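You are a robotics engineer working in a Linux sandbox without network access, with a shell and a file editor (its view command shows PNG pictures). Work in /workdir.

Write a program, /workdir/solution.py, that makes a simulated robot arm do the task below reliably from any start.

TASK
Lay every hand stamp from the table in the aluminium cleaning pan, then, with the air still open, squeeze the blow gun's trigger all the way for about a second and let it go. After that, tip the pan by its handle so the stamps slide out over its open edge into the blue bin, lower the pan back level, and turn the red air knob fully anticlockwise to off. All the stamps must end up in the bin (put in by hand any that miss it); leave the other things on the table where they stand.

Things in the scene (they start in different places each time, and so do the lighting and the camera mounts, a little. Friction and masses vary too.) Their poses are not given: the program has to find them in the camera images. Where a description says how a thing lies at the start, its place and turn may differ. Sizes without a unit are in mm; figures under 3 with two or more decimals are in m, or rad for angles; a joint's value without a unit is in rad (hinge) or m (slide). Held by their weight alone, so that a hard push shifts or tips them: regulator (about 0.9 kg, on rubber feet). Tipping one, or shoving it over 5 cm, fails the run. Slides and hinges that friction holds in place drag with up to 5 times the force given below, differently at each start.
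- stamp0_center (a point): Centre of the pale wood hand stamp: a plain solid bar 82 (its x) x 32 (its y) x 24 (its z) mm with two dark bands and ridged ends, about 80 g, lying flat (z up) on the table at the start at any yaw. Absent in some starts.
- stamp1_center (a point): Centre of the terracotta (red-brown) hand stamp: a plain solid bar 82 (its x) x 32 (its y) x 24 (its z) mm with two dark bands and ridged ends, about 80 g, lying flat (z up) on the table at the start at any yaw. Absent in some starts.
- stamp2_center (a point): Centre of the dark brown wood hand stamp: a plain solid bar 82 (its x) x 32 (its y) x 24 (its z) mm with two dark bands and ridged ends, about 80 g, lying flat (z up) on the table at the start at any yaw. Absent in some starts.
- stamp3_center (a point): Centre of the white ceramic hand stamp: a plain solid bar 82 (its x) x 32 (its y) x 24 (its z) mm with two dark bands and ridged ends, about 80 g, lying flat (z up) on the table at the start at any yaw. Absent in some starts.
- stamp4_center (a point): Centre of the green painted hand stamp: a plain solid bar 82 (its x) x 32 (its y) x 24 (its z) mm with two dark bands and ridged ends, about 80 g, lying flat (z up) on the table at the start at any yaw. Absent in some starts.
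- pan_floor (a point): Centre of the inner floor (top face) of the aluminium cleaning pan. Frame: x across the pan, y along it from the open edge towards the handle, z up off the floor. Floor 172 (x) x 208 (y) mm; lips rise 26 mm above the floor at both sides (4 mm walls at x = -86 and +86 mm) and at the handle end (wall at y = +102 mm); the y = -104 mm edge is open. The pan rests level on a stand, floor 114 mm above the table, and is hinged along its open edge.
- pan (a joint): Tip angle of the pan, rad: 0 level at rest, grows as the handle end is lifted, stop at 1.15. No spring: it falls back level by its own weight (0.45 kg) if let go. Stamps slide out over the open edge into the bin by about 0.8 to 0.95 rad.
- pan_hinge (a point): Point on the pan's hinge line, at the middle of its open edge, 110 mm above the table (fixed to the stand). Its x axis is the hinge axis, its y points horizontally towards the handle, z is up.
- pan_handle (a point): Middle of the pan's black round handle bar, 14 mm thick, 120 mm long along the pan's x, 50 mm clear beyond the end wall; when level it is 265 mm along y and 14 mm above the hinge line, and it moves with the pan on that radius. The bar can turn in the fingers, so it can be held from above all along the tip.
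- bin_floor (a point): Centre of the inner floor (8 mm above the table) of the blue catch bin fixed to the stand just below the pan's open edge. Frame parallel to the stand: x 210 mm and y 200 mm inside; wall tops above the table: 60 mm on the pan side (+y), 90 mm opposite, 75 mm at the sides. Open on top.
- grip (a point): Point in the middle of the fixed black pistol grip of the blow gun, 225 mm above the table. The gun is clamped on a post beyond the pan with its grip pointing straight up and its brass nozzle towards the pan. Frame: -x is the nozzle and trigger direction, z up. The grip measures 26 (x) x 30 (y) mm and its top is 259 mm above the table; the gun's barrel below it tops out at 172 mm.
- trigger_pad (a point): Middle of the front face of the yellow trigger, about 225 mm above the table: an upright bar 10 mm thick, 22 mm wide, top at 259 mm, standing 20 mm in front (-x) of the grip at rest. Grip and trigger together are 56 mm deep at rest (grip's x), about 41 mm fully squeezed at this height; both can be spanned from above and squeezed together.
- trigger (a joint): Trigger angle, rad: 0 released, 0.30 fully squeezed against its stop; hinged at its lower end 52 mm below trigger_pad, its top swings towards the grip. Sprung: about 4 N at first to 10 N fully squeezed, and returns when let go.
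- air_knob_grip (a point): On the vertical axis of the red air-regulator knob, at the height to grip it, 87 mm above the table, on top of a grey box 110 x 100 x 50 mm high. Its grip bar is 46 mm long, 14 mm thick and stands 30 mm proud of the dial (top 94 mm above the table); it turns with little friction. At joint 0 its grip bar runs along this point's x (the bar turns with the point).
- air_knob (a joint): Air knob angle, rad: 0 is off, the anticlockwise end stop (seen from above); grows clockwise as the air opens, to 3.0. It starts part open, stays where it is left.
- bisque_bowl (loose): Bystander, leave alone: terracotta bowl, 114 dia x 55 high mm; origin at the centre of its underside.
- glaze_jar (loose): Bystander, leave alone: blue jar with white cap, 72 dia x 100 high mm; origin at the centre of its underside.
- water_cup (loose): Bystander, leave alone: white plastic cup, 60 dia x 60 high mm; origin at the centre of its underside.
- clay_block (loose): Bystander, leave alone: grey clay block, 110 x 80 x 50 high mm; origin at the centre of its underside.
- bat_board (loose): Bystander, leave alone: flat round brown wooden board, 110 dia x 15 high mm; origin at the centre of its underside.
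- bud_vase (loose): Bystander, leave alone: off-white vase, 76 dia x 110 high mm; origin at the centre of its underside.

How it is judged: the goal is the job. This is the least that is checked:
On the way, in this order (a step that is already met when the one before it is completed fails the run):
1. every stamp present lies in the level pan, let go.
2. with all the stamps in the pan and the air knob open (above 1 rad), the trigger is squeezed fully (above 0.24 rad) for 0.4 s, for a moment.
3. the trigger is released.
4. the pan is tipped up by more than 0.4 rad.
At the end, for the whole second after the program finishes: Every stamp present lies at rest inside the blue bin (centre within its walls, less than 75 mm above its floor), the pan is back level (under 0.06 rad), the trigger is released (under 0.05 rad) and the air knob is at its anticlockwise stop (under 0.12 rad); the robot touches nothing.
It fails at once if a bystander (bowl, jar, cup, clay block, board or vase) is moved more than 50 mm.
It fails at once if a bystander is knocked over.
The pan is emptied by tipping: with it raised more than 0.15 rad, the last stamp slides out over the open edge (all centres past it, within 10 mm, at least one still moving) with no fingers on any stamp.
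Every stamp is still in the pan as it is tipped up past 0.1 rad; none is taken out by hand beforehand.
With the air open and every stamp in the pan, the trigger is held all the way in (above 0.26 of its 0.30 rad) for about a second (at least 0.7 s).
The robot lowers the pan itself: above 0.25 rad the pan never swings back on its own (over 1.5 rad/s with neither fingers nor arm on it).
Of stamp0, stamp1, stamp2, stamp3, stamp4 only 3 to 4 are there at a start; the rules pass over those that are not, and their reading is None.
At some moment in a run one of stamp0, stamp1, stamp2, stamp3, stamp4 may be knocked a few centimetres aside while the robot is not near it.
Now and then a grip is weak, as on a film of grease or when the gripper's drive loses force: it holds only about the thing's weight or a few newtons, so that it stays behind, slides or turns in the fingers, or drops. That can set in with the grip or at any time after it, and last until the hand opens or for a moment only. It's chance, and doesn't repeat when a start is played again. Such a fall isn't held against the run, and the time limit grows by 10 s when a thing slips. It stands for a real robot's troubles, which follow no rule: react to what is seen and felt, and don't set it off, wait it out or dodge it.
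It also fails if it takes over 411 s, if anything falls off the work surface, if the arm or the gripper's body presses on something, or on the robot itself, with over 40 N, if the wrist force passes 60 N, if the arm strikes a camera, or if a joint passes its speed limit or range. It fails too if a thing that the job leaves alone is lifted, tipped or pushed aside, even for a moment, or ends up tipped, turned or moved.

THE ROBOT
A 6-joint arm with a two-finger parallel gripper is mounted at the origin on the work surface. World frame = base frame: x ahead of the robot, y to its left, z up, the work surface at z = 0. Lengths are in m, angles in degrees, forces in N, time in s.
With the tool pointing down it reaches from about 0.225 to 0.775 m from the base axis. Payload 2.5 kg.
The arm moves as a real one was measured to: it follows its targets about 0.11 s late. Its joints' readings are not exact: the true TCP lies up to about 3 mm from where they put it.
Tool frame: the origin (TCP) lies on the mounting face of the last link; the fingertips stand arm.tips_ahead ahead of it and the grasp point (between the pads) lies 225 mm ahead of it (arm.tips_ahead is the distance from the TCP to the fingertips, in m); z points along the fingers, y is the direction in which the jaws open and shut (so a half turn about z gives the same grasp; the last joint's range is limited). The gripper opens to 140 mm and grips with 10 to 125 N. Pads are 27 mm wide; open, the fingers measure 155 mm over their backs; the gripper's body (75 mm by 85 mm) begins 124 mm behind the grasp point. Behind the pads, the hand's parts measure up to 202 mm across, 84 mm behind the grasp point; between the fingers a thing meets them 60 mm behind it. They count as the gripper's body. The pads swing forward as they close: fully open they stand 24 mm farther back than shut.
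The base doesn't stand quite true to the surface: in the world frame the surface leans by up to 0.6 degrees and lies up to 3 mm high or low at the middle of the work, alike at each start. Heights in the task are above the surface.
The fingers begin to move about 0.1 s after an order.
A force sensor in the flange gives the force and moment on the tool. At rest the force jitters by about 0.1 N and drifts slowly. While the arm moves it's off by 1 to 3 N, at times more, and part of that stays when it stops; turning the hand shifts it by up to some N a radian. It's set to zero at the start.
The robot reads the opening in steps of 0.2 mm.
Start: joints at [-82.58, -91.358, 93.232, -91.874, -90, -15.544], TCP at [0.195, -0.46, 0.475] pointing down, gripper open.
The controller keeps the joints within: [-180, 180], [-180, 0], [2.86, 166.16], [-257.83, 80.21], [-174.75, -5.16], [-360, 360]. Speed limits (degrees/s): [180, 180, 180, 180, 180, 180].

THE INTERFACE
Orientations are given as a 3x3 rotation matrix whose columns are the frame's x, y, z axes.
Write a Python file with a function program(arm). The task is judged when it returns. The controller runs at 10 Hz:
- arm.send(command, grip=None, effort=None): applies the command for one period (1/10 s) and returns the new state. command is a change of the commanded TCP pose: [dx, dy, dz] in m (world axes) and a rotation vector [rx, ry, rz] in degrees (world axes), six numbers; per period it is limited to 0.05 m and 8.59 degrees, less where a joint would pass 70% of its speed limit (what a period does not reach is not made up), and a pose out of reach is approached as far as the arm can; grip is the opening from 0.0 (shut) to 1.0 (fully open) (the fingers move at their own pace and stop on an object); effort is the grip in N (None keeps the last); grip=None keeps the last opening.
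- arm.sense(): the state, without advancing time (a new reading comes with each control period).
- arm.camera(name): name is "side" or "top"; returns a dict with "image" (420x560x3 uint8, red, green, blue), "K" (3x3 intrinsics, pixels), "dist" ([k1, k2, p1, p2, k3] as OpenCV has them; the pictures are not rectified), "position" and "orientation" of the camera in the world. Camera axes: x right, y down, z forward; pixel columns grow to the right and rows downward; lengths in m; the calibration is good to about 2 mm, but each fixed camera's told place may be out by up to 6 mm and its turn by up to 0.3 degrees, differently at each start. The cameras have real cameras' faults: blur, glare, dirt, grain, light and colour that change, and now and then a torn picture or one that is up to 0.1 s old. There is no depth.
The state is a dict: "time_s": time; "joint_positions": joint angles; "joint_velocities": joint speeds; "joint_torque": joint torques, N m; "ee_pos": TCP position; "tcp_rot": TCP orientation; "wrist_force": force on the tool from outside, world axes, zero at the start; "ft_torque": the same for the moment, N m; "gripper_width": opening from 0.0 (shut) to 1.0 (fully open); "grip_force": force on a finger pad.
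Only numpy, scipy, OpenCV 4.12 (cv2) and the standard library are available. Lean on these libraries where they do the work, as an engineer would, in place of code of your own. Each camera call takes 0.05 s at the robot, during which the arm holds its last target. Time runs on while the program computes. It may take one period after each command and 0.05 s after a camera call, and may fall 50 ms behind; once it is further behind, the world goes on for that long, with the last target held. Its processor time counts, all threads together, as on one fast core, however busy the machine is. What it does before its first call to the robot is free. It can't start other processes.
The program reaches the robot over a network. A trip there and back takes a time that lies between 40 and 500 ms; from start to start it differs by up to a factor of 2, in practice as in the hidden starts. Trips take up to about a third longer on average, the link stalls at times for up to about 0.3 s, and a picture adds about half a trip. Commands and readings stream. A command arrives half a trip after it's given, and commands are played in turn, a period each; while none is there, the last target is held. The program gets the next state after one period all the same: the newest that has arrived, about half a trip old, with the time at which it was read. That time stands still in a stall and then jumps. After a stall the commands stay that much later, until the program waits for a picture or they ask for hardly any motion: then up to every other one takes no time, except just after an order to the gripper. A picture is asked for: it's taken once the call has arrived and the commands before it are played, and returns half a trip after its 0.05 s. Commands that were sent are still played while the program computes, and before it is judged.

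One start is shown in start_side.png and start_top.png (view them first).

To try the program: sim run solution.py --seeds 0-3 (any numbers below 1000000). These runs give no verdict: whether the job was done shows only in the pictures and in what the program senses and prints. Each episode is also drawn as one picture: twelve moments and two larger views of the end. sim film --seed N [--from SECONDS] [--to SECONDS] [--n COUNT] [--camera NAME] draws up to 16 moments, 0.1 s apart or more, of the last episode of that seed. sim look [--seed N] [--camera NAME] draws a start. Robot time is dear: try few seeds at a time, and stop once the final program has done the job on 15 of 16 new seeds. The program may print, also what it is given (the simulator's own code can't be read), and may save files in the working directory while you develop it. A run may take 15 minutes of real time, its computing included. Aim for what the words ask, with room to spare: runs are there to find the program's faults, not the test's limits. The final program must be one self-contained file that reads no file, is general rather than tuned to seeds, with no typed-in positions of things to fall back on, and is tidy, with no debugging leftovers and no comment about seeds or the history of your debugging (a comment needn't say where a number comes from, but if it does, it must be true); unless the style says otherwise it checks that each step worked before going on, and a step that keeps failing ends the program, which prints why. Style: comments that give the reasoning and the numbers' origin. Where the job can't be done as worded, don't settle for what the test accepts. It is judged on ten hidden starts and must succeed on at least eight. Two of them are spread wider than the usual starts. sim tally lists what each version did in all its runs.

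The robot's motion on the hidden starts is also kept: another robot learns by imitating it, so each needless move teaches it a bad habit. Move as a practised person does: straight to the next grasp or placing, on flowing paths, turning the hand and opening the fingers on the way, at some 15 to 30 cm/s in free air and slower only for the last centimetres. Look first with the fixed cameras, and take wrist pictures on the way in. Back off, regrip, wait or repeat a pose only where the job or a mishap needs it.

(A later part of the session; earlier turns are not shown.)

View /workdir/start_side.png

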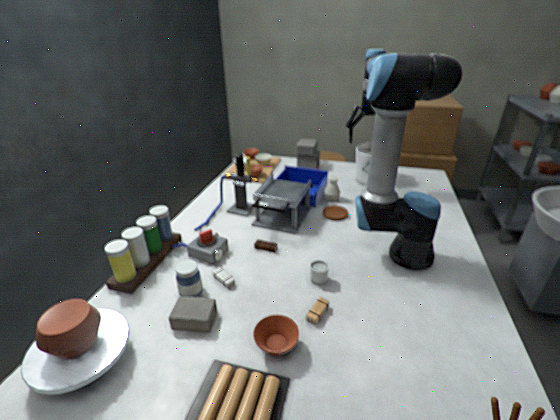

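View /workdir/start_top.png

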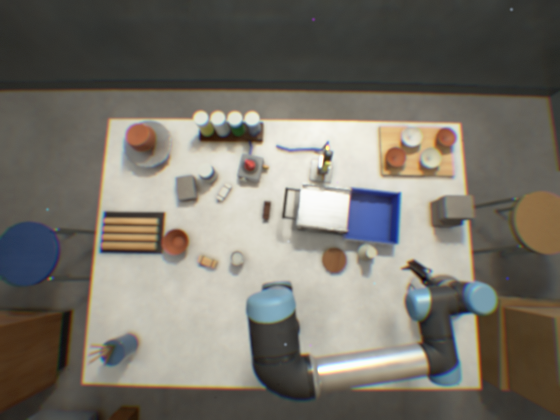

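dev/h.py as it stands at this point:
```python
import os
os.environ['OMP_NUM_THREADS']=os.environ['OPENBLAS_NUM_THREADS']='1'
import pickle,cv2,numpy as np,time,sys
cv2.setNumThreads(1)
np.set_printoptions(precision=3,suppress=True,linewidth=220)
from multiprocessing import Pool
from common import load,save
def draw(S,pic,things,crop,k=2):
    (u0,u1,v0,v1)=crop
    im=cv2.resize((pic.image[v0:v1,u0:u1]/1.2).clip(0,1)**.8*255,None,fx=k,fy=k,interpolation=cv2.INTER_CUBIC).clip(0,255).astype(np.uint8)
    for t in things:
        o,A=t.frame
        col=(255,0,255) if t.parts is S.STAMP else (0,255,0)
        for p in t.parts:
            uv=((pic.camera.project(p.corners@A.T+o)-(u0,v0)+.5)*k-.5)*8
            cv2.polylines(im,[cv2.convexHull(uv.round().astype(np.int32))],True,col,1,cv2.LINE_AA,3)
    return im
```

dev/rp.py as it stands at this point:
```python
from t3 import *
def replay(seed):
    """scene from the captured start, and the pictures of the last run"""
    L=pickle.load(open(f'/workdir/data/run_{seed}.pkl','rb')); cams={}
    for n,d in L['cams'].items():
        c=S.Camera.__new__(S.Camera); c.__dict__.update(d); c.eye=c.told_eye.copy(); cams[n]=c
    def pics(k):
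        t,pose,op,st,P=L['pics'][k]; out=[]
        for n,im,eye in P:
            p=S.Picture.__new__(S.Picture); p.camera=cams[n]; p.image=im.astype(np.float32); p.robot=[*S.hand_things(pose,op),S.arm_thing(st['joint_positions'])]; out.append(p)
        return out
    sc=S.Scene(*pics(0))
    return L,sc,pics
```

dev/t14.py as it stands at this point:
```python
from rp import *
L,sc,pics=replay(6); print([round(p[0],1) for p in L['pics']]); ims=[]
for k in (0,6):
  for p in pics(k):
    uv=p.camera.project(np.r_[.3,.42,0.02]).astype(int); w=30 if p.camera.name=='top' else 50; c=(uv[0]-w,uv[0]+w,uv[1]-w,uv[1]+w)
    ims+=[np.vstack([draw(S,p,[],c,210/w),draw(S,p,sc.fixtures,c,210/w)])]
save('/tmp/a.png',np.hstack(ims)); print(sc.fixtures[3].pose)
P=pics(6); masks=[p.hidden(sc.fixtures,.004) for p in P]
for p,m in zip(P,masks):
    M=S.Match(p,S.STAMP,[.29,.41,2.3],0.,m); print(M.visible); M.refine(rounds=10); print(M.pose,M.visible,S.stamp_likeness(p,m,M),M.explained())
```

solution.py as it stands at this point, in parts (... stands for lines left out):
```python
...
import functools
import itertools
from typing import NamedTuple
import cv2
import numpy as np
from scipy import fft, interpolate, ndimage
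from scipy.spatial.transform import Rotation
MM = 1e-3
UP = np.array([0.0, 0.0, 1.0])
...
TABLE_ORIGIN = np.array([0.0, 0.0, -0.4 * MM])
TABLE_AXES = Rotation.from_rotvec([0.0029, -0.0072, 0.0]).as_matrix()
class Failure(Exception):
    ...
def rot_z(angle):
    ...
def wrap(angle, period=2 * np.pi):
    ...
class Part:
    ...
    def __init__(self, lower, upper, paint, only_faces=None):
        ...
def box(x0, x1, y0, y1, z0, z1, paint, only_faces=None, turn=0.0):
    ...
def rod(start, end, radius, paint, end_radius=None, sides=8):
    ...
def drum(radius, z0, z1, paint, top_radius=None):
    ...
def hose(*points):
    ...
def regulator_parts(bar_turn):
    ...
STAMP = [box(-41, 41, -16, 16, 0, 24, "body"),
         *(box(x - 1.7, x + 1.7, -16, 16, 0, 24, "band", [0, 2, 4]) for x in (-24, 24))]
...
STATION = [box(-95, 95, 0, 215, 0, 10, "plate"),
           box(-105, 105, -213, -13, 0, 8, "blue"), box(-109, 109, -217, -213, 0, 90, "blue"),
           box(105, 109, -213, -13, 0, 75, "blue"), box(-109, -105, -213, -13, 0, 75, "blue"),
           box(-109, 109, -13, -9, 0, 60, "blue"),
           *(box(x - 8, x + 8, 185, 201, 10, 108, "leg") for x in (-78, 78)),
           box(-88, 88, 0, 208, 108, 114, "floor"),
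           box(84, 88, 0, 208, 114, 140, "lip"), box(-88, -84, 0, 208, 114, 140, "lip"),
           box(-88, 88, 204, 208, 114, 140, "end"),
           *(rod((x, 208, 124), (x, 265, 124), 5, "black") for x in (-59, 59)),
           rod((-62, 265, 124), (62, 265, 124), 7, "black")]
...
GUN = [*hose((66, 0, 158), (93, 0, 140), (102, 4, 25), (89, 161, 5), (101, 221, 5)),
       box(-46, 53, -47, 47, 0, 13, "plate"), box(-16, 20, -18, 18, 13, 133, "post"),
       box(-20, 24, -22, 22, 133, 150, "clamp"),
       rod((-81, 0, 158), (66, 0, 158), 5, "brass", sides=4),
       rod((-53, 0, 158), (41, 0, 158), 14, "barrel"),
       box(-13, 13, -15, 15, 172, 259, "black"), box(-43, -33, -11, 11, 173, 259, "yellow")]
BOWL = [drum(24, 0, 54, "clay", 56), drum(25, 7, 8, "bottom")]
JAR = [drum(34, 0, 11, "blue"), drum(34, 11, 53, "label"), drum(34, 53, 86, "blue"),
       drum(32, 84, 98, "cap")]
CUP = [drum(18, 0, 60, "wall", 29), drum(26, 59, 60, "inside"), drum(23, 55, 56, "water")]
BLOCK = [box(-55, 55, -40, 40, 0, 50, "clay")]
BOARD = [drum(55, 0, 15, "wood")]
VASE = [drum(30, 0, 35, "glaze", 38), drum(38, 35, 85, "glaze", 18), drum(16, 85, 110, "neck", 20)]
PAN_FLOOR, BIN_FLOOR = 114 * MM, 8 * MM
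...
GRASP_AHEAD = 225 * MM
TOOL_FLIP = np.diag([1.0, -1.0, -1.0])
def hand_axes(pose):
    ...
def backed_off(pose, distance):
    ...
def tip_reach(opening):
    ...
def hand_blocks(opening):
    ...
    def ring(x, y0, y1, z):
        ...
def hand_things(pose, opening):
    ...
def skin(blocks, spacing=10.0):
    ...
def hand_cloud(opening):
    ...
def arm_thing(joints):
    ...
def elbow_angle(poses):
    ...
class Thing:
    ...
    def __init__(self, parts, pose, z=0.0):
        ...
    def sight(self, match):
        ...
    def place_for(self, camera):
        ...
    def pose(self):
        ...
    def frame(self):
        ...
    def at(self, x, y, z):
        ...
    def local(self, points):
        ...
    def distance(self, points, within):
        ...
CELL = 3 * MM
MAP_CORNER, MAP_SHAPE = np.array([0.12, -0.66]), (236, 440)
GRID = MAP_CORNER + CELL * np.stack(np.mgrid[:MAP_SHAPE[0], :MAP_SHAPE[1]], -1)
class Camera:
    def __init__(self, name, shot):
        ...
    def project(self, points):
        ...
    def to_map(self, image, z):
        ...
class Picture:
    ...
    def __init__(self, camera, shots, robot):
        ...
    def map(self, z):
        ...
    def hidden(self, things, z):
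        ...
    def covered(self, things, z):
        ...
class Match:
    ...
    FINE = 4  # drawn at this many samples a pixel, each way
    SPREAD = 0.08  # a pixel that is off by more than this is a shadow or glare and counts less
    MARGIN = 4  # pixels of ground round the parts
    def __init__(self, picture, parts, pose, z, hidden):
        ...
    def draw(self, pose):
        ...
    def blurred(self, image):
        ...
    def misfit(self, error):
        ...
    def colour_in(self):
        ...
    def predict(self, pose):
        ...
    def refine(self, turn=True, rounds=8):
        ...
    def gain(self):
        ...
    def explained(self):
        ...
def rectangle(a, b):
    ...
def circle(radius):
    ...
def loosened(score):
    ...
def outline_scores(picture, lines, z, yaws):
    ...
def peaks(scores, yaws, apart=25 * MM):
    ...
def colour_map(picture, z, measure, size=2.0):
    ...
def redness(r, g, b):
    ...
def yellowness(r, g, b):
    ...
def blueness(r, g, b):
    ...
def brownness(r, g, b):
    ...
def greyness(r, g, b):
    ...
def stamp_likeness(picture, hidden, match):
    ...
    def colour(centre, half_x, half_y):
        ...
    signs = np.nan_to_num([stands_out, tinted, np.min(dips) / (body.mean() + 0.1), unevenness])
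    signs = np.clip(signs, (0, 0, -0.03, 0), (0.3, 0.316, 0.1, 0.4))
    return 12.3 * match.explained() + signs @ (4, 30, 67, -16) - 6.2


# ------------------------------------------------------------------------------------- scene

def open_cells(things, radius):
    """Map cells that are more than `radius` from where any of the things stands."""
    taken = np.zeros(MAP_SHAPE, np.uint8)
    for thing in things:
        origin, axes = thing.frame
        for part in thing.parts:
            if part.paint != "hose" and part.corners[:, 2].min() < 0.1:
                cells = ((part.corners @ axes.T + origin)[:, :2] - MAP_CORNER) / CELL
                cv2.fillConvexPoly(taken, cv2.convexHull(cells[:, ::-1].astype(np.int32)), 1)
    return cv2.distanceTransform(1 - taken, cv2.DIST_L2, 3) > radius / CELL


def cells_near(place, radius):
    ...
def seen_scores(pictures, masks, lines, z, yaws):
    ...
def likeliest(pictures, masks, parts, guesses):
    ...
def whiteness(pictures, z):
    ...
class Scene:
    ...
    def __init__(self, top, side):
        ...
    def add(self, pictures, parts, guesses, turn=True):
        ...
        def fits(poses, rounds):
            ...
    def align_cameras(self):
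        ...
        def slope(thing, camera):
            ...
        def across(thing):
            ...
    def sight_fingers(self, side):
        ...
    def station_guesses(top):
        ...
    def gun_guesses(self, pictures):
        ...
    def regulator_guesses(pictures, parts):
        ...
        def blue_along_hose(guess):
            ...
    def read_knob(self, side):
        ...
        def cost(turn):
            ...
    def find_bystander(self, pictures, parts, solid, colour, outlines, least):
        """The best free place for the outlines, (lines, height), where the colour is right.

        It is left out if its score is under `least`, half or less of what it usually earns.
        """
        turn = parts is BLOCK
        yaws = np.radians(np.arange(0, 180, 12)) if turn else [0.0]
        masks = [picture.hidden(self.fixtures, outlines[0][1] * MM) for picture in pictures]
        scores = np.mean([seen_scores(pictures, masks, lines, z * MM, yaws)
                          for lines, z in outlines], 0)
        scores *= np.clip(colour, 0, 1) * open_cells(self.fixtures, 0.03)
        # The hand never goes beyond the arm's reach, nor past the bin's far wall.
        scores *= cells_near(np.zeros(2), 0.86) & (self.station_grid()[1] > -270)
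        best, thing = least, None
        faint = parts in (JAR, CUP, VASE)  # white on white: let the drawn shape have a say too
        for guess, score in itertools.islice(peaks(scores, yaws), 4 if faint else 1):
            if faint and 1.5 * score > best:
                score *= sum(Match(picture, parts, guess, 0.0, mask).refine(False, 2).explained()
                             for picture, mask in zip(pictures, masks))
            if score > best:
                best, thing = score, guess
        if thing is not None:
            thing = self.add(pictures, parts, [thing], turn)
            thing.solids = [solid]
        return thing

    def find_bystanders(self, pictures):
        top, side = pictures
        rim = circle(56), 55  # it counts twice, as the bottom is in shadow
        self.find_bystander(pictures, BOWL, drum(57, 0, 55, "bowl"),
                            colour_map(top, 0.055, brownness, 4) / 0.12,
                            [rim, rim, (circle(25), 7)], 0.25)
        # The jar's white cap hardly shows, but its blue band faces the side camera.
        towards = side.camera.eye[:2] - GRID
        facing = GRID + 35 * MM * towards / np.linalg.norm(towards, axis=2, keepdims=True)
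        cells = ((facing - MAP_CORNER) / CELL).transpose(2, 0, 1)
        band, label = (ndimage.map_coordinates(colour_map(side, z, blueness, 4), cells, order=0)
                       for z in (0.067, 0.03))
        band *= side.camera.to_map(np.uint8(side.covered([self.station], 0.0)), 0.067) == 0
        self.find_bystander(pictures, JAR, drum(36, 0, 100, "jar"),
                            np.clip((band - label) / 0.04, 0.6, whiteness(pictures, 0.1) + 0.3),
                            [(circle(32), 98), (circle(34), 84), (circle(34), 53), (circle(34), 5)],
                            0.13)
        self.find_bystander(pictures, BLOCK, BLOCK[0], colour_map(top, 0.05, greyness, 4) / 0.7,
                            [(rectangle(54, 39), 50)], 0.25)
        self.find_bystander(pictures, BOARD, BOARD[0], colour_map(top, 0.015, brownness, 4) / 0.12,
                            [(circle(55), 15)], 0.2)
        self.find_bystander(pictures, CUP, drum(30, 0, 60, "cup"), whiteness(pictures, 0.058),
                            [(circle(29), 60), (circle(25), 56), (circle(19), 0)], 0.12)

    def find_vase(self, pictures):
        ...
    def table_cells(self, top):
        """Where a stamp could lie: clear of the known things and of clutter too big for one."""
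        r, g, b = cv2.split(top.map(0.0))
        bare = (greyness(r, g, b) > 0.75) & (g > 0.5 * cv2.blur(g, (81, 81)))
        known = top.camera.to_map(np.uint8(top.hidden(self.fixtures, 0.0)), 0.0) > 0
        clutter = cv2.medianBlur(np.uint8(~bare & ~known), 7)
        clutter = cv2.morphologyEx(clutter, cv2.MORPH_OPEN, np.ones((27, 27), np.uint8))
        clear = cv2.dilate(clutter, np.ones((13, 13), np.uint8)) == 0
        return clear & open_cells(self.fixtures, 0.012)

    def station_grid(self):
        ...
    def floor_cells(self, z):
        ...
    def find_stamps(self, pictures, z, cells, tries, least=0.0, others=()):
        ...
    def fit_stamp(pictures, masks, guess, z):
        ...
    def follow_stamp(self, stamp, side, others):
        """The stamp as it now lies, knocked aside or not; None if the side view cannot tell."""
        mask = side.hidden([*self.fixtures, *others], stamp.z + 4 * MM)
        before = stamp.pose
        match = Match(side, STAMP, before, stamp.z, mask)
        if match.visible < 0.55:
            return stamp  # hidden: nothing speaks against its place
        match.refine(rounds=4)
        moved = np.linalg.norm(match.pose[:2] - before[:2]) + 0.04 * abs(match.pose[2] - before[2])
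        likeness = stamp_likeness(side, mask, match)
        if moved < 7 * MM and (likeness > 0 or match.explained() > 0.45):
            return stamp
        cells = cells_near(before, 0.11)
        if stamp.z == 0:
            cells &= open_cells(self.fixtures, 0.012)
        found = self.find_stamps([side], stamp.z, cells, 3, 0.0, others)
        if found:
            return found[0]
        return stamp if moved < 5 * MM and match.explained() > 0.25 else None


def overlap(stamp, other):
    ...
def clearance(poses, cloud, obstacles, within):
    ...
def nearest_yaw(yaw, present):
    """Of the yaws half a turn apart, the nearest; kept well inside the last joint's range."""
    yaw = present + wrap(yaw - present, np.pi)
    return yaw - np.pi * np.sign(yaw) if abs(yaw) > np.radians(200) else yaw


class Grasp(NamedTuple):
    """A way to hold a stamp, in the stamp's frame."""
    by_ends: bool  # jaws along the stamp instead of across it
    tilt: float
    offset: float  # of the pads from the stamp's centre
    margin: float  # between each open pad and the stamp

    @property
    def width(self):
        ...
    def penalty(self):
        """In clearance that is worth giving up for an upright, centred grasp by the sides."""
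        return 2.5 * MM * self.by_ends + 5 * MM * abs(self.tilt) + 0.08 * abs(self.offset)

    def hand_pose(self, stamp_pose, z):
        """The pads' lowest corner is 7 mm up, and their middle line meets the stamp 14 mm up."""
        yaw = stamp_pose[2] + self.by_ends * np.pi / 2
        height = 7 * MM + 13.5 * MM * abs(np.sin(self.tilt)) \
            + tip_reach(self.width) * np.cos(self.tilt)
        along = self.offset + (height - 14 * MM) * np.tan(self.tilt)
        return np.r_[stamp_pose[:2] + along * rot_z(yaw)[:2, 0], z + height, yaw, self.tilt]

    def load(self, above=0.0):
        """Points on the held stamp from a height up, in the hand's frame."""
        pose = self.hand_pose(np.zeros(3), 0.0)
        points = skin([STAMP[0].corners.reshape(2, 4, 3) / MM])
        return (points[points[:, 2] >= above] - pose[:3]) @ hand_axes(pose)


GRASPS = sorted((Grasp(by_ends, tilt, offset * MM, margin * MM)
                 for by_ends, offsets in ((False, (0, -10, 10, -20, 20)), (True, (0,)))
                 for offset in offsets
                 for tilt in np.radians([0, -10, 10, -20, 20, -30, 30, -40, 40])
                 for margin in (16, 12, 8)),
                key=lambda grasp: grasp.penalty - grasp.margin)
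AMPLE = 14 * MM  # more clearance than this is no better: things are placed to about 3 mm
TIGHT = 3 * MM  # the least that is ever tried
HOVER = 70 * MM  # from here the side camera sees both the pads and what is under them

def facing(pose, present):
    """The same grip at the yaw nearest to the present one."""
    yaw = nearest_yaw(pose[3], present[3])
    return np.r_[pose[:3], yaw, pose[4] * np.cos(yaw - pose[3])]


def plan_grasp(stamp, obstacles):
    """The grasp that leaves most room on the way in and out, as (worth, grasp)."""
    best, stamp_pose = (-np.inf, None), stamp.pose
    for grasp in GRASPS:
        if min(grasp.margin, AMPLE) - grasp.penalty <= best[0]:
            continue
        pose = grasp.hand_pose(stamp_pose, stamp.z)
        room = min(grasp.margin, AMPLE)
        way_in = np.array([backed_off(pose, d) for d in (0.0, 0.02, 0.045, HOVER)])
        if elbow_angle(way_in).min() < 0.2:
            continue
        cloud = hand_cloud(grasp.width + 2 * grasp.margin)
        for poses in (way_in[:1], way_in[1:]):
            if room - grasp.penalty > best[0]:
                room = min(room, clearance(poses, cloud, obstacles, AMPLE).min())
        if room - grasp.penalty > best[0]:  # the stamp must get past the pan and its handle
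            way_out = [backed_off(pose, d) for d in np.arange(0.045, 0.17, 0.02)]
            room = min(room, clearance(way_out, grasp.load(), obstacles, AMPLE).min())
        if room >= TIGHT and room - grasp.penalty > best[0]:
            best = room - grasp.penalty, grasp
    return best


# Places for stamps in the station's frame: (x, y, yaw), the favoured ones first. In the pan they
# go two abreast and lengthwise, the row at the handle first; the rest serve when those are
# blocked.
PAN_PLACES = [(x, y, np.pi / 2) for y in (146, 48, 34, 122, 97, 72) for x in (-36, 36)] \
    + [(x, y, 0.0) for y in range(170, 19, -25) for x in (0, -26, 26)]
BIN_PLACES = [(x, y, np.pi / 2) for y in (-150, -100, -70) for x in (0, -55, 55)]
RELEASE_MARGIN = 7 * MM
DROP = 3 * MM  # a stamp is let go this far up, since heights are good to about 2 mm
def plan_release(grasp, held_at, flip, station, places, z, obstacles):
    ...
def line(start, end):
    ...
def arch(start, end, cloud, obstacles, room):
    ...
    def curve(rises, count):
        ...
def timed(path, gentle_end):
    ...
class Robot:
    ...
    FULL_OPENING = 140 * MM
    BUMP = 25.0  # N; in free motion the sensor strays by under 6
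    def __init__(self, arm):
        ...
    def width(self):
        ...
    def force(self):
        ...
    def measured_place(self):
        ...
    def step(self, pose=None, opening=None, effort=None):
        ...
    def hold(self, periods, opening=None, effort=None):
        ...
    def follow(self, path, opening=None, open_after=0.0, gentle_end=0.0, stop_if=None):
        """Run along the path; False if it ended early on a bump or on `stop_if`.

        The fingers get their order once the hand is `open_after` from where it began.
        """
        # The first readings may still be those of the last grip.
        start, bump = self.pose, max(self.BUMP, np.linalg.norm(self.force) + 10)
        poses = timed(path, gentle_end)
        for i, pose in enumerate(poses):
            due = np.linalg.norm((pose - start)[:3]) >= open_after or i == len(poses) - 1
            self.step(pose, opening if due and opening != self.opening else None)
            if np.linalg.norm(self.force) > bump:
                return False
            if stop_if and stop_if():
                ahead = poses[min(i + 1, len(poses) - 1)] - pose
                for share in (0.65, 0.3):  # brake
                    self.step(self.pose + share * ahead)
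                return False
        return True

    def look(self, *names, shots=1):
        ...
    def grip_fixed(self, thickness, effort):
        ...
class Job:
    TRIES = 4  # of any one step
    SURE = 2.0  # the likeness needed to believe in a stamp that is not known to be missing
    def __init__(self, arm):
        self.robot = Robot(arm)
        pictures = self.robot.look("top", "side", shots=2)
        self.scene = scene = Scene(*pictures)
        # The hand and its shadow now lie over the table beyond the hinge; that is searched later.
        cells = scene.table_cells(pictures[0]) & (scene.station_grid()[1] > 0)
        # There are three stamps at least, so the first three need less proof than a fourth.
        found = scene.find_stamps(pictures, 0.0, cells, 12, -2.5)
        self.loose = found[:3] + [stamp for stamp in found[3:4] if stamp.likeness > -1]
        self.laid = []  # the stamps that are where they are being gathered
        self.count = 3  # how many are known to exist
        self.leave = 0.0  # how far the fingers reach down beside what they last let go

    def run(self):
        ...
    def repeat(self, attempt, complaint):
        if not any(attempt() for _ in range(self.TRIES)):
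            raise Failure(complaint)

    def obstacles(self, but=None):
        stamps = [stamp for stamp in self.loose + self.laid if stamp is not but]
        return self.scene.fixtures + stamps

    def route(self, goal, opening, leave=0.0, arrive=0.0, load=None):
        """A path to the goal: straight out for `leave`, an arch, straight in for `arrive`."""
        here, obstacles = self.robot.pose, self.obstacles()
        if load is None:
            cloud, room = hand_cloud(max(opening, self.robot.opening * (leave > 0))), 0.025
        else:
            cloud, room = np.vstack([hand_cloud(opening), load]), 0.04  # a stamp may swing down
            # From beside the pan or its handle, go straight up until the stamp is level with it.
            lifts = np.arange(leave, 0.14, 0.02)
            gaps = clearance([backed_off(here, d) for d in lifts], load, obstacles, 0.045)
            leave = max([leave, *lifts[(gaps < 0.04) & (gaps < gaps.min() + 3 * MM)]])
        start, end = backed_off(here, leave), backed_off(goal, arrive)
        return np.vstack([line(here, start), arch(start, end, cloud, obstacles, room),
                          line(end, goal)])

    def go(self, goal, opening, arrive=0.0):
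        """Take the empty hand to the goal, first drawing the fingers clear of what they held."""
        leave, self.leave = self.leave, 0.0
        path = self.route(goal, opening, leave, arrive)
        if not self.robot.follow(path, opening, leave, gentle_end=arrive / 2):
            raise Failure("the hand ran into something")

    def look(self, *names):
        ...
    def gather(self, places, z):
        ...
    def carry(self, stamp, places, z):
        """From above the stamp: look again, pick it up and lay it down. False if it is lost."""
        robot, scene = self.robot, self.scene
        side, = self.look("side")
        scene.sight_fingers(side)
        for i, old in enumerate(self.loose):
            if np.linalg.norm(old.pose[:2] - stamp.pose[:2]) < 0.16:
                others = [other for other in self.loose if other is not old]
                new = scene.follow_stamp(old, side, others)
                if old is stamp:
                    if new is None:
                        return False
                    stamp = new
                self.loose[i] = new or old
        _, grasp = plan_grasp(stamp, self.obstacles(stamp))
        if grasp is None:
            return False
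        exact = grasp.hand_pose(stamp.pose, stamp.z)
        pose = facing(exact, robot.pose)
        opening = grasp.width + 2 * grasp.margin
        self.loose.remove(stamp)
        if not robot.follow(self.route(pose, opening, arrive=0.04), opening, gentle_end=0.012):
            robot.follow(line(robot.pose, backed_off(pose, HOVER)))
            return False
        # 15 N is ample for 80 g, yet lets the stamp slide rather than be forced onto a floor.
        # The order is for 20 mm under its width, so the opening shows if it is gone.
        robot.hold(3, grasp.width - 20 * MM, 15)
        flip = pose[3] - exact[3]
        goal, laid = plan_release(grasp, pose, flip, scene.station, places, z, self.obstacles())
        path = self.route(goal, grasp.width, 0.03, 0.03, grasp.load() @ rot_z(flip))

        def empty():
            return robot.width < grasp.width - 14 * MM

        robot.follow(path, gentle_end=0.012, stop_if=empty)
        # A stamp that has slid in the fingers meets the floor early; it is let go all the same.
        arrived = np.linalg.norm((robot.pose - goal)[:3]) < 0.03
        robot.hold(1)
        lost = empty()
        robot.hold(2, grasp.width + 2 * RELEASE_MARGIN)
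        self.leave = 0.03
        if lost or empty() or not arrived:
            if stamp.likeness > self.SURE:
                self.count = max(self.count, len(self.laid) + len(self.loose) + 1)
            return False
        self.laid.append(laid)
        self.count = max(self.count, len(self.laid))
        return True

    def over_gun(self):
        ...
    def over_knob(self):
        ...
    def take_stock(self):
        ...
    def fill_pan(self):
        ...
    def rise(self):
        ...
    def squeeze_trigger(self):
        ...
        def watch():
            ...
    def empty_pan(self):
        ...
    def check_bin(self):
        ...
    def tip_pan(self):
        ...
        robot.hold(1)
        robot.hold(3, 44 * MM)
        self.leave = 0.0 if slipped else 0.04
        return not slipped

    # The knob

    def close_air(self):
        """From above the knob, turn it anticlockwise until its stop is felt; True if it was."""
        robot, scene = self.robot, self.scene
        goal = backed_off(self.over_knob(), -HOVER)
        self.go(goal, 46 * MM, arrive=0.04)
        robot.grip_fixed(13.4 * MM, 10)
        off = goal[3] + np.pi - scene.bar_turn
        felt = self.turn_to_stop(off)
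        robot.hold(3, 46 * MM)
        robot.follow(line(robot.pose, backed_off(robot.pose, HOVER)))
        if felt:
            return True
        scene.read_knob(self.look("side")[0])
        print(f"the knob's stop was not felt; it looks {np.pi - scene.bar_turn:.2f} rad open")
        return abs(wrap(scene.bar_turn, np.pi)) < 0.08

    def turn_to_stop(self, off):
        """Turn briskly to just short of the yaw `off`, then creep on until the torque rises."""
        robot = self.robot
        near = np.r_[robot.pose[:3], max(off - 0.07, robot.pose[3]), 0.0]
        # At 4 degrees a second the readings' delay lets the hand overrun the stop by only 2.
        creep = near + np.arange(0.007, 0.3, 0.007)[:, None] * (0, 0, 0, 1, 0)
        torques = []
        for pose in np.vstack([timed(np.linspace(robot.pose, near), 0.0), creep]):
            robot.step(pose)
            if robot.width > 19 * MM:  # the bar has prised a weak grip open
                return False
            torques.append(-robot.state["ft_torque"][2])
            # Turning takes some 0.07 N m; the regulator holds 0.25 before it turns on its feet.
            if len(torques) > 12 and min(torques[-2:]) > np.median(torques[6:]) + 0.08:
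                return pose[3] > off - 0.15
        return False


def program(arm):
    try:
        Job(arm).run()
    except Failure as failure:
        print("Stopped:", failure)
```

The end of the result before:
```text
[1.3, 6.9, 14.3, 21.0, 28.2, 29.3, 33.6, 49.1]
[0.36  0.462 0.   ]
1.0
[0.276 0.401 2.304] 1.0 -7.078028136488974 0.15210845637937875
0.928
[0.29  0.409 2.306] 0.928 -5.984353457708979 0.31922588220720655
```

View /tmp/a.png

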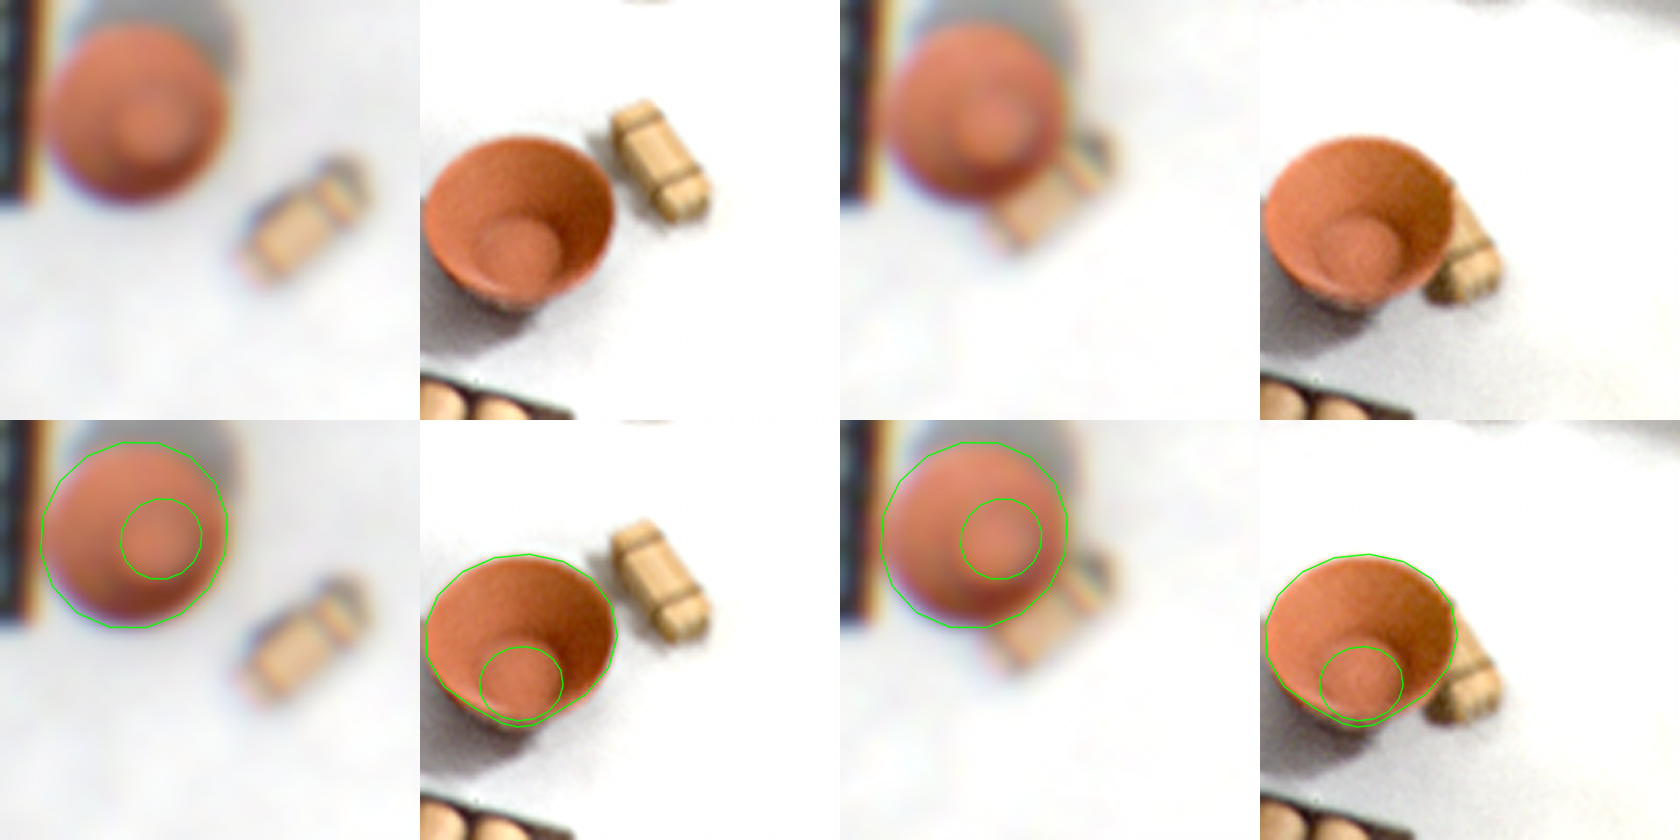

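```bash
cd /workdir/dev; cat > tr.py <<'E'
from h import *
L=pickle.load(open(f'/workdir/data/run_{sys.argv[1]}.pkl','rb')); a,b=map(float,sys.argv[2:4]); k=int(sys.argv[4]) if len(sys.argv)>4 else 1
for p,s in L['ticks'][::k]:
    if a<=s['time_s']<=b:
        R=s['tcp_rot']; q=s['ee_pos']+.225*R[:,2]
        print(f"{s['time_s']:.2f}",(p[:3]*1e3).round(1),f'{p[3]:.3f} | ',(q*1e3).round(1),f"{np.arctan2(R[1,0],R[0,0]):.3f} w{s['gripper_width']*140:.1f} g{s['grip_force']:.1f}",s['wrist_force'].round(1),s['ft_torque'].round(3))
E
python3 tr.py 6 39.4 46 2; echo; python3 tr.py 6 49.8 55
```

```text
39.43 [451.7 -53.2 119.5] -3.173 |  [450.6 -53.6 148.2] 3.110 w44.1 g0.0 [ 0.2 -7.1 -1.1] [-0.2   -0.002 -0.173]
39.63 [451.7 -53.2 116. ] -3.173 |  [450.8 -53.5 130.5] 3.110 w44.1 g0.0 [ 0.6 -7.4  0.4] [-0.235 -0.01  -0.184]
39.83 [451.7 -53.2 116. ] -3.173 |  [450.8 -53.5 120.1] 3.110 w44.1 g0.0 [ 1.2 -7.4  0.2] [-0.217 -0.046 -0.214]
40.03 [451.7 -53.2 116. ] -3.173 |  [450.8 -53.6 118.8] 3.110 w13.2 g11.6 [ 0.3 -7.7  1.6] [-0.302  0.275 -0.235]
40.23 [451.7 -53.2 117. ] -3.173 |  [450.8 -53.6 118.8] 3.110 w13.2 g11.6 [ 0.1 -7.6  1.7] [-0.277  0.293 -0.241]
40.43 [451.7 -53.8 125.1] -3.173 |  [450.8 -53.6 118.8] 3.110 w13.2 g11.6 [ 1.6 -8.  -1.7] [-0.426 -0.161 -0.216]
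40.63 [451.6 -55.6 140.8] -3.173 |  [450.7 -53.8 122.3] 3.110 w13.2 g11.6 [ 2.8 -8.2 -3.9] [-0.524 -0.47  -0.2  ]
40.75 [451.5 -59.9 162.8] -3.173 |  [450.7 -54.2 127.9] 3.110 w13.2 g11.6 [ 1.7 -8.  -5.4] [-0.382 -0.418 -0.229]
41.03 [451.2 -67.7 189.6] -3.173 |  [450.4 -57.3 151.3] 3.110 w13.2 g11.7 [ 2.1 -6.1 -5.5] [ 0.203 -0.218 -0.225]
41.23 [450.9 -79.9 218.8] -3.173 |  [450.1 -62.5 174.6] 3.110 w13.2 g11.7 [ 1.3 -3.7 -4. ] [ 1.078 -0.017 -0.2  ]
41.43 [450.3 -96.6 248. ] -3.173 |  [449.6 -71.5 202.4] 3.110 w13.2 g11.9 [-0.3  0.9 -0. ] [ 2.542  0.367 -0.177]
41.63 [ 449.7 -116.8  274.9] -3.173 |  [449.  -84.8 231.8] 3.111 w13.2 g12.3 [-1.6  7.5  3.2] [ 4.372  0.883 -0.14 ]
41.83 [ 449.  -138.7  297.8] -3.173 |  [ 448.4 -102.6  260.6] 3.111 w13.2 g12.7 [-1.   8.6  8.7] [ 5.159  0.834 -0.159]
42.03 [ 448.3 -160.1  315.7] -3.173 |  [ 447.8 -123.8  286.4] 3.111 w13.2 g12.8 [-0.7  7.9 10.4] [ 4.722  0.452 -0.153]
42.23 [ 447.7 -178.6  328.4] -3.173 |  [ 447.1 -144.8  306.9] 3.111 w13.2 g13.3 [-1.7  9.3 15.5] [ 5.394  0.528 -0.117]
42.43 [ 447.3 -192.1  336.5] -3.173 |  [ 446.4 -166.5  323.8] 3.111 w13.2 g13.2 [ 1.   6.3 16.9] [ 4.446  0.036 -0.164]
42.63 [ 447.1 -199.2  340.4] -3.173 |  [ 445.8 -183.7  334.8] 3.111 w13.2 g12.9 [ 1.8  2.1 14.4] [ 3.268 -0.442 -0.16 ]
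42.83 [ 447. -200.  341.] -3.173 |  [ 445.3 -195.   340.9] 3.110 w13.2 g12.7 [ 4.4 -0.5  9.6] [ 2.165 -0.84  -0.161]
43.03 [ 447.  -200.   341.1] -3.173 |  [ 445.2 -200.   343.5] 3.110 w13.2 g12.5 [ 4.8 -1.6  7.4] [ 1.72  -1.099 -0.174]
43.23 [ 447.  -200.   341.1] -3.173 |  [ 445.2 -200.4  343.7] 3.110 w13.2 g12.4 [ 4.8 -2.1  6. ] [ 1.509 -1.32  -0.195]
43.43 [ 447.2 -195.3  338.8] -3.173 |  [ 445.2 -200.4  343.8] 3.110 w13.2 g12.4 [ 5.5 -2.7  5.5] [ 1.385 -1.394 -0.2  ]
43.59 [ 447.6 -181.9  331.5] -3.173 |  [ 445.2 -200.   343.6] 3.110 w13.2 g12.4 [ 5.6 -2.9  5. ] [ 1.26  -1.398 -0.186]
43.83 [ 448.2 -161.7  318.2] -3.173 |  [ 445.4 -192.1  339.4] 3.110 w13.2 g12.3 [ 5.7 -3.1  3. ] [ 0.813 -1.468 -0.192]
44.03 [ 449.  -137.5  298.5] -3.173 |  [ 445.7 -185.5  335.7] 3.110 w13.2 g12.3 [ 4.5 -5.3  4.6] [ 0.498 -1.064 -0.198]
44.23 [ 449.8 -112.7  272.3] -3.173 |  [ 446.2 -167.3  323.9] 3.110 w13.2 g12.2 [ 4.9 -8.   0.3] [-0.419 -0.952 -0.262]
44.42 [450.5 -90.6 241.2] -3.173 |  [ 446.9 -145.   306.4] 3.110 w13.2 g12.2 [ 2.4 -6.4  1.5] [-0.261 -0.425 -0.224]
44.63 [451.1 -73.4 207.9] -3.173 |  [ 447.8 -119.1  280.8] 3.110 w13.2 g12.3 [ 1.1 -6.4  1.2] [-0.161 -0.007 -0.226]
44.83 [451.4 -62.1 175.8] -3.173 |  [448.7 -97.  252.1] 3.110 w13.2 g12.1 [ 1.8 -6.6 -1.5] [-0.21   0.009 -0.214]
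45.03 [451.6 -55.8 148.6] -3.173 |  [449.6 -77.7 217.9] 3.110 w13.2 g12.0 [ 0.9 -6.6 -1.2] [-0.055 -0.051 -0.231]
45.23 [451.7 -53.2 128.8] -3.173 |  [450.2 -65.  185.5] 3.110 w13.2 g11.8 [ 2.6 -6.6 -1. ] [-0.215 -0.25  -0.205]
45.43 [451.7 -52.4 118.5] -3.173 |  [450.6 -57.7 157.1] 3.110 w13.2 g11.7 [ 2.9 -8.8 -2.4] [-0.813 -0.485 -0.238]
45.63 [451.7 -52.3 117.2] -3.173 |  [450.8 -54.5 135.7] 3.110 w13.2 g11.7 [  3.5 -10.   -2.5] [-1.458 -0.606 -0.213]
45.83 [451.7 -52.3 117.2] -3.173 |  [451.  -53.4 123.4] 3.110 w13.2 g13.4 [ -0.2 -11.3  15.3] [-1.42   0.38  -0.223]

49.88 [616.5  94.1  98.1] -1.703 |  [615.6  93.7 130. ] -1.703 w46.0 g0.0 [ 2.4 -0.7 -0.5] [-0.043 -0.016 -0.015]
49.98 [616.5  94.1  91.9] -1.703 |  [615.5  93.8 117.8] -1.703 w46.0 g0.0 [ 2.  -1.4 -0.9] [-0.053 -0.028 -0.003]
50.08 [616.5  94.1  89. ] -1.703 |  [615.6  93.8 109.7] -1.703 w46.0 g0.0 [ 1.4 -1.1  0.2] [-0.045 -0.017 -0.003]
50.18 [616.5  94.1  89. ] -1.703 |  [615.7  93.8 103.2] -1.703 w46.0 g0.0 [ 1.2 -1.1 -0.2] [-0.046 -0.022 -0.02 ]
50.28 [616.5  94.1  89. ] -1.703 |  [615.7  93.8  97.4] -1.703 w46.0 g0.0 [ 1.5 -0.8  0.8] [-0.025  0.001 -0.01 ]
50.38 [616.5  94.1  89. ] -1.703 |  [615.7  93.8  94.1] -1.703 w46.0 g0.0 [ 2.  -1.5 -0.6] [-0.044 -0.047 -0.032]
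50.48 [616.5  94.1  89. ] -1.703 |  [615.8  93.8  93.4] -1.703 w25.7 g0.0 [ 2.3 -1.   0.3] [-0.021 -0.018 -0.024]
50.58 [616.5  94.1  89. ] -1.703 |  [616.   93.8  93.5] -1.703 w13.6 g10.1 [ 2.6 -1.3  1.9] [-0.008 -0.209 -0.094]
50.68 [616.5  94.1  89. ] -1.703 |  [616.   93.8  93.5] -1.703 w13.6 g10.1 [ 2.9 -1.7  2.3] [-0.012 -0.19  -0.08 ]
50.77 [616.5  94.1  89. ] -1.691 |  [616.   93.8  93.5] -1.703 w13.6 g10.1 [ 2.8 -1.4  2.1] [-0.004 -0.201 -0.069]
50.88 [616.5  94.1  89. ] -1.655 |  [616.   93.8  93.5] -1.703 w13.6 g10.1 [ 2.7 -1.5  2.1] [ 0.002 -0.207 -0.081]
50.98 [616.5  94.1  89. ] -1.596 |  [616.   93.8  93.5] -1.701 w13.6 g10.5 [ 2.6 -1.1  2.2] [ 0.007 -0.182 -0.115]
51.08 [616.5  94.1  89. ] -1.513 |  [616.   93.8  93.5] -1.689 w13.6 g10.5 [ 1.7 -0.8  2.3] [ 0.035 -0.098 -0.112]
51.17 [616.5  94.1  89. ] -1.412 |  [615.9  93.8  93.5] -1.661 w13.6 g10.5 [ 1.4 -0.   1.9] [ 0.02   0.062 -0.127]
51.28 [616.5  94.1  89. ] -1.309 |  [615.9  93.8  93.5] -1.603 w13.6 g10.6 [ 0.4 -0.8  2.1] [ 0.018  0.384 -0.119]
51.38 [616.5  94.1  89. ] -1.206 |  [615.8  93.9  93.5] -1.526 w13.6 g10.7 [-1.  -0.6  3.9] [-0.01   0.789 -0.096]
51.48 [616.5  94.1  89. ] -1.103 |  [615.7  93.8  93.5] -1.430 w13.6 g10.8 [-2.6  0.3  3.8] [-0.097  1.275 -0.104]
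51.58 [616.5  94.1  89. ] -1.000 |  [615.5  93.8  93.5] -1.329 w13.6 g10.9 [-4.4 -0.1  5.6] [-0.154  1.814 -0.106]
51.68 [616.5  94.1  89. ] -0.897 |  [615.4  93.8  93.5] -1.226 w13.6 g11.0 [-6.  -0.9  6.6] [-0.268  2.301 -0.13 ]
51.78 [616.5  94.1  89. ] -0.794 |  [615.3  93.7  93.5] -1.123 w13.6 g10.9 [-7.3 -0.4  7.1] [-0.4    2.617 -0.138]
51.88 [616.5  94.1  89. ] -0.691 |  [615.4  93.7  93.5] -1.020 w13.6 g10.8 [-7.8 -0.3  6.8] [-0.43   2.222 -0.148]
51.98 [616.5  94.1  89. ] -0.587 |  [615.4  93.7  93.5] -0.917 w13.6 g10.8 [-7.7 -0.6  6.3] [-0.558  2.179 -0.13 ]
52.08 [616.5  94.1  89. ] -0.484 |  [615.4  93.6  93.5] -0.823 w13.6 g10.8 [-7.6 -0.1  6.2] [-0.628  2.133 -0.159]
52.18 [616.5  94.1  89. ] -0.381 |  [615.5  93.5  93.5] -0.711 w13.6 g10.8 [-7.7 -1.7  5.3] [-0.77   2.024 -0.136]
52.28 [616.5  94.1  89. ] -0.278 |  [615.5  93.5  93.5] -0.608 w13.6 g10.6 [-7.6 -1.8  5.2] [-0.896  1.952 -0.167]
52.38 [616.5  94.1  89. ] -0.175 |  [615.5  93.4  93.5] -0.505 w13.6 g10.6 [-9.1 -3.   5. ] [-1.039  1.836 -0.172]
52.48 [616.5  94.1  89. ] -0.072 |  [615.6  93.4  93.5] -0.411 w13.6 g10.6 [-8.2 -2.8  3.5] [-1.095  1.689 -0.157]
52.58 [616.5  94.1  89. ] 0.029 |  [615.6  93.3  93.5] -0.299 w13.6 g10.6 [-8.  -4.1  5.3] [-1.213  1.538 -0.208]
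52.67 [616.5  94.1  89. ] 0.112 |  [615.7  93.3  93.5] -0.205 w13.6 g10.5 [-8.8 -3.8  5.1] [-1.316  1.365 -0.234]
52.77 [616.5  94.1  89. ] 0.171 |  [615.7  93.2  93.5] -0.102 w13.6 g10.5 [-7.4 -4.8  3.5] [-1.369  1.102 -0.229]
52.88 [616.5  94.1  89. ] 0.171 |  [615.8  93.2  93.5] 0.006 w13.6 g10.5 [-7.3 -4.1  3.7] [-1.432  0.874 -0.26 ]
52.98 [616.5  94.1  89. ] 0.171 |  [615.8  93.2  93.5] 0.091 w13.6 g10.4 [-5.7 -5.3  2.1] [-1.43   0.662 -0.258]
53.08 [616.5  94.1  89. ] 0.171 |  [615.9  93.2  93.5] 0.150 w13.6 g10.4 [-6.3 -5.7  3. ] [-1.466  0.592 -0.268]
53.17 [616.5  94.1  91.9] 0.171 |  [615.8  93.7  93.4] 0.167 w29.7 g0.0 [-5.  -1.5 -0.3] [-0.027  0.177 -0.128]
53.27 [616.5  94.1 100.4] 0.171 |  [615.8  93.8  93.3] 0.171 w46.0 g0.0 [-5.3 -1.6  0.5] [-0.06   0.168 -0.13 ]
53.38 [616.5  94.1 114.7] 0.171 |  [615.7  93.8  93.5] 0.171 w46.0 g0.0 [-5.1 -1.3  0.2] [-0.073  0.181 -0.122]
53.48 [616.5  94.1 133.3] 0.171 |  [615.6  93.8  96.3] 0.171 w46.0 g0.0 [-5.7 -0.4 -0.4] [-0.033  0.183 -0.14 ]
53.58 [616.5  94.1 147.6] 0.171 |  [615.6  93.8 103.8] 0.171 w46.0 g0.0 [-6.7 -1.5  0.2] [-0.044  0.211 -0.171]
53.68 [616.5  94.1 156.1] 0.171 |  [615.6  93.7 116.8] 0.171 w46.0 g0.0 [-5.8 -1.3  0.8] [-0.068  0.197 -0.163]
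53.78 [616.5  94.1 159. ] 0.171 |  [615.7  93.7 133.6] 0.171 w46.0 g0.0 [-5.7 -2.   1. ] [-0.055  0.166 -0.13 ]
```

```bash
cd /workdir; python3 - <<'E'
s=open('solution.py').read()
def rep(a,b):
    global s
    assert s.count(a)==1,(s.count(a),a)
    s=s.replace(a,b)
rep('''def open_cells(things, radius):
    """Map cells that are more than `radius` from where any of the things stands."""
''','''def open_cells(things, radius, below):
    """Map cells that are more than `radius` from all of the things that is `below` a height."""
''')
rep('''            if part.paint != "hose" and part.corners[:, 2].min() < 0.1:
                cells = ((part.corners @ axes.T + origin)[:, :2] - MAP_CORNER) / CELL
''','''            low = part.corners[part.corners[:, 2] < below]
            if part.paint != "hose" and len(low):
                cells = ((low @ axes.T + origin)[:, :2] - MAP_CORNER) / CELL
''')
rep("open_cells(self.fixtures, 0.03)","open_cells(self.fixtures, 0.03, 0.1)")
rep("clear & open_cells(self.fixtures, 0.012)","clear & open_cells(self.fixtures, 0.012, 0.024)")
rep("cells &= open_cells(self.fixtures, 0.012)","cells &= open_cells(self.fixtures, 0.012, 0.024)")
rep('drum(57, 0, 55, "bowl")','drum(25, 0, 55, "bowl", 58)')
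rep('''    margin: float  # between each open pad and the stamp
''','''    margin: float  # between each open pad and the stamp
    slide: float = 0.0  # how far the stamp is drawn along the pads before it is lifted
''')
rep('''        return 2.5 * MM * self.by_ends + 5 * MM * abs(self.tilt) + 0.08 * abs(self.offset)
''','''        return 2.5 * MM * self.by_ends + 5 * MM * abs(self.tilt) + 0.08 * abs(self.offset) \\
            + 0.12 * abs(self.slide)
''')
rep('''    def load(self, above=0.0):''','''    def drawn_out(self, pose):
        """The hand pose after the slide, with the stamp just off the floor."""
        along = self.slide * rot_z(pose[3])[:2, 0]
        return pose + np.r_[along, 0.1 * abs(self.slide), 0, 0]

    def load(self, above=0.0):''')
rep("(True, (0,)))","(True, (0, -9, 9)))")
rep("-40, 40])\n                 for margin","-40, 40, -50, 50])\n                 for margin")
a=s.index("def plan_grasp"); b=s.index("# Places for stamps")
s=s[:a]+'''def room_to_lift(grasp, pose, obstacles):
    """How far the gripped stamp and the hand stay from the obstacles on their way out."""
    load, start = grasp.load(), grasp.drawn_out(pose)
    way_out = [backed_off(start, d) for d in np.arange(0.005, 0.17, 0.02)]
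    at_rest, *gaps = clearance([pose, *way_out], load, obstacles, AMPLE)
    # A stamp may lie against something low, as long as lifting brings it no nearer.
    if min(gaps[:2]) < min(at_rest, TIGHT) - MM:
        return 0.0
    hand = clearance([pose, start, *way_out[1:4]], hand_cloud(grasp.width), obstacles, AMPLE)
    return min(*gaps[2:], *hand)


def plan_grasp(stamp, obstacles):
    """The grasp that leaves most room on the way in and out, as (worth, grasp)."""
    best, stamp_pose = (-np.inf, None), stamp.pose

    def better(grasp, room):
        return room >= TIGHT and room - grasp.penalty > best[0]

    for grasp in GRASPS:
        room = min(grasp.margin, AMPLE)
        if not better(grasp, room):
            continue
        pose = grasp.hand_pose(stamp_pose, stamp.z)
        way_in = np.array([backed_off(pose, d) for d in (0.0, 0.02, 0.045, HOVER)])
        if elbow_angle(way_in).min() < 0.2:
            continue
        cloud = hand_cloud(grasp.width + 2 * grasp.margin)
        for poses in (way_in[:1], way_in[1:]):
            if better(grasp, room):
                room = min(room, clearance(poses, cloud, obstacles, AMPLE).min())
        # A knock can leave a stamp against a neighbour, or under the bowl's rim or the handle.
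        for option in (grasp._replace(slide=slide * MM) for slide in (0, -30, 30)):
            if better(option, room):
                least = min(room, room_to_lift(option, pose, obstacles))
                if better(option, least):
                    best = least - option.penalty, option
    return best


'''+s[b:]
rep('''    def route(self, goal, opening, leave=0.0, arrive=0.0, load=None):
        """A path to the goal: straight out for `leave`, an arch, straight in for `arrive`."""
        here, obstacles = self.robot.pose, self.obstacles()
''','''    def route(self, here, goal, opening, leave=0.0, arrive=0.0, load=None):
        """A path to the goal: straight out for `leave`, an arch, straight in for `arrive`."""
        obstacles = self.obstacles()
''')
rep("self.route(goal, opening, leave, arrive)","self.route(self.robot.pose, goal, opening, leave, arrive)")
rep('''        if not robot.follow(self.route(pose, opening, arrive=0.04), opening, gentle_end=0.012):
''','''        path = self.route(robot.pose, pose, opening, arrive=0.04)
        if not robot.follow(path, opening, gentle_end=0.012):
''')
rep('''        path = self.route(goal, grasp.width, 0.03, 0.03, grasp.load() @ rot_z(flip))
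''','''        start = np.r_[grasp.drawn_out(exact)[:3], pose[3:]]
        path = np.vstack([line(pose, start), self.route(start, goal, grasp.width, 0.03, 0.03,
                                                        grasp.load() @ rot_z(flip))])
''')
rep('''        self.count = 3  # how many are known to exist
''','''        # How many are known to exist.
        self.count = max(3, sum(stamp.likeness > self.SURE for stamp in self.loose))
''')
rep('''            if stamp.likeness > self.SURE:
                self.count = max(self.count, len(self.laid) + len(self.loose) + 1)
            return False
        self.laid.append(laid)
        self.count = max(self.count, len(self.laid))
''','''            return False
        self.laid.append(laid)
        self.count = max(self.count, len(self.laid)
                         + sum(other.likeness > self.SURE for other in self.loose))
''')
a=s.index("    def close_air"); b=s.index("def program")
s=s[:a]+'''    def close_air(self):
        """From above the knob, turn it anticlockwise to its stop; True if that is felt or seen."""
        robot, scene = self.robot, self.scene
        goal = backed_off(self.over_knob(), -HOVER)
        self.go(goal, 46 * MM, arrive=0.04)
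        lag = robot.grip_fixed(13.4 * MM, 10)
        felt = self.turn_to_stop(goal[3] + np.pi - scene.bar_turn, lag)
        robot.hold(3, 46 * MM)
        robot.follow(line(robot.pose, backed_off(robot.pose, HOVER)))
        before = scene.bar_turn
        scene.read_knob(self.look("side")[0])
        if scene.bar_turn < before - 0.3:  # it cannot have gone back: this is just past pi
            scene.bar_turn += np.pi
        # The bar is seen to about 0.1 rad, so the picture overrules the touch only if far out.
        return np.pi - scene.bar_turn < (0.3 if felt else 0.1)

    def turn_to_stop(self, off, lag):
        """Turn briskly to just short of the yaw `off`, then creep on until the torque rises."""
        robot = self.robot
        # The regulator's yaw, and with it `off`, is seen to about 0.04 rad.
        near = np.r_[robot.pose[:3], max(off - 0.07, robot.pose[3]), 0.0]
        brisk = timed(np.linspace(robot.pose, near), 0.0)
        # At 4 degrees a second the readings' delay lets the hand overrun the stop by only 2.
        creep = near + np.arange(0.007, 0.16, 0.007)[:, None] * (0, 0, 0, 1, 0)
        torques = []
        for i, pose in enumerate([*brisk, *creep]):
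            robot.step(pose)
            if robot.width > 16 * MM:  # the bar has prised a weak grip open by 0.1 rad
                return False
            # Turning the hand shifts the sensor, so only the creep's own readings are compared.
            if i >= len(brisk) + lag - 2:
                torques.append(-robot.state["ft_torque"][2])
                # Turning takes 0.07 to 0.14 N m; at the stop the torque rises to 0.25.
                if len(torques) > 3 and min(torques[-2:]) > np.median(torques[:3]) + 0.05:
                    return True
        return False


'''+s[b:]
open('solution.py','w').write(s)
E
cd dev; cat > t14.py <<'E'
from rp import *
L,sc,pics=replay(6)
f=S.Scene.fit_stamp
def g(*a):
    r=f(*a); print('   ',a[2],r.pose,round(r.likeness,1),len(r.sightings)); return r
sc.fit_stamp=g
for k in (4,5,6):
    P=pics(k); print(k)
    st=sc.find_stamps(P,0.,S.cells_near(np.r_[.294,.369],.11)&S.open_cells(sc.fixtures,.012,.024),3,-9)
    if k==6: print(S.plan_grasp(st[0],sc.fixtures))
P=pics(6); masks=[p.hidden(sc.fixtures,.004) for p in P]
for p,m in zip(P,masks):
    M=S.Match(p,S.STAMP,[.32,.42,2.3],0.,m); print(M.visible); M.refine(rounds=10); print(M.pose,M.visible,S.stamp_likeness(p,m,M),M.explained())
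E
python3 t14.py
```

```text
4
    [0.288 0.402 2.304] [0.283 0.401 2.269] -5.6 1
    [0.315 0.285 0.419] [0.31  0.292 0.499] -8.5 1
    [0.294 0.477 0.838] [0.299 0.477 0.894] -2.8 1
5
    [0.378 0.339 0.   ] [ 0.375  0.336 -0.057] -7.4 2
6
    [0.303 0.411 2.094] [0.311 0.416 2.255] -7.2 2
    [0.288 0.453 1.676] [0.297 0.45  1.779] -10.1 2
(np.float64(0.008009341496011341), Grasp(by_ends=True, tilt=np.float64(0.6981317007977318), offset=0.0, margin=0.016, slide=0.0))
0.8232044198895028
[0.315 0.427 2.337] 0.8232044198895028 8.017385853123567 0.49881762829238463
0.39243027888446214
[0.321 0.425 2.357] 0.39243027888446214 -4.687117226408036 0.3181205506985336
```

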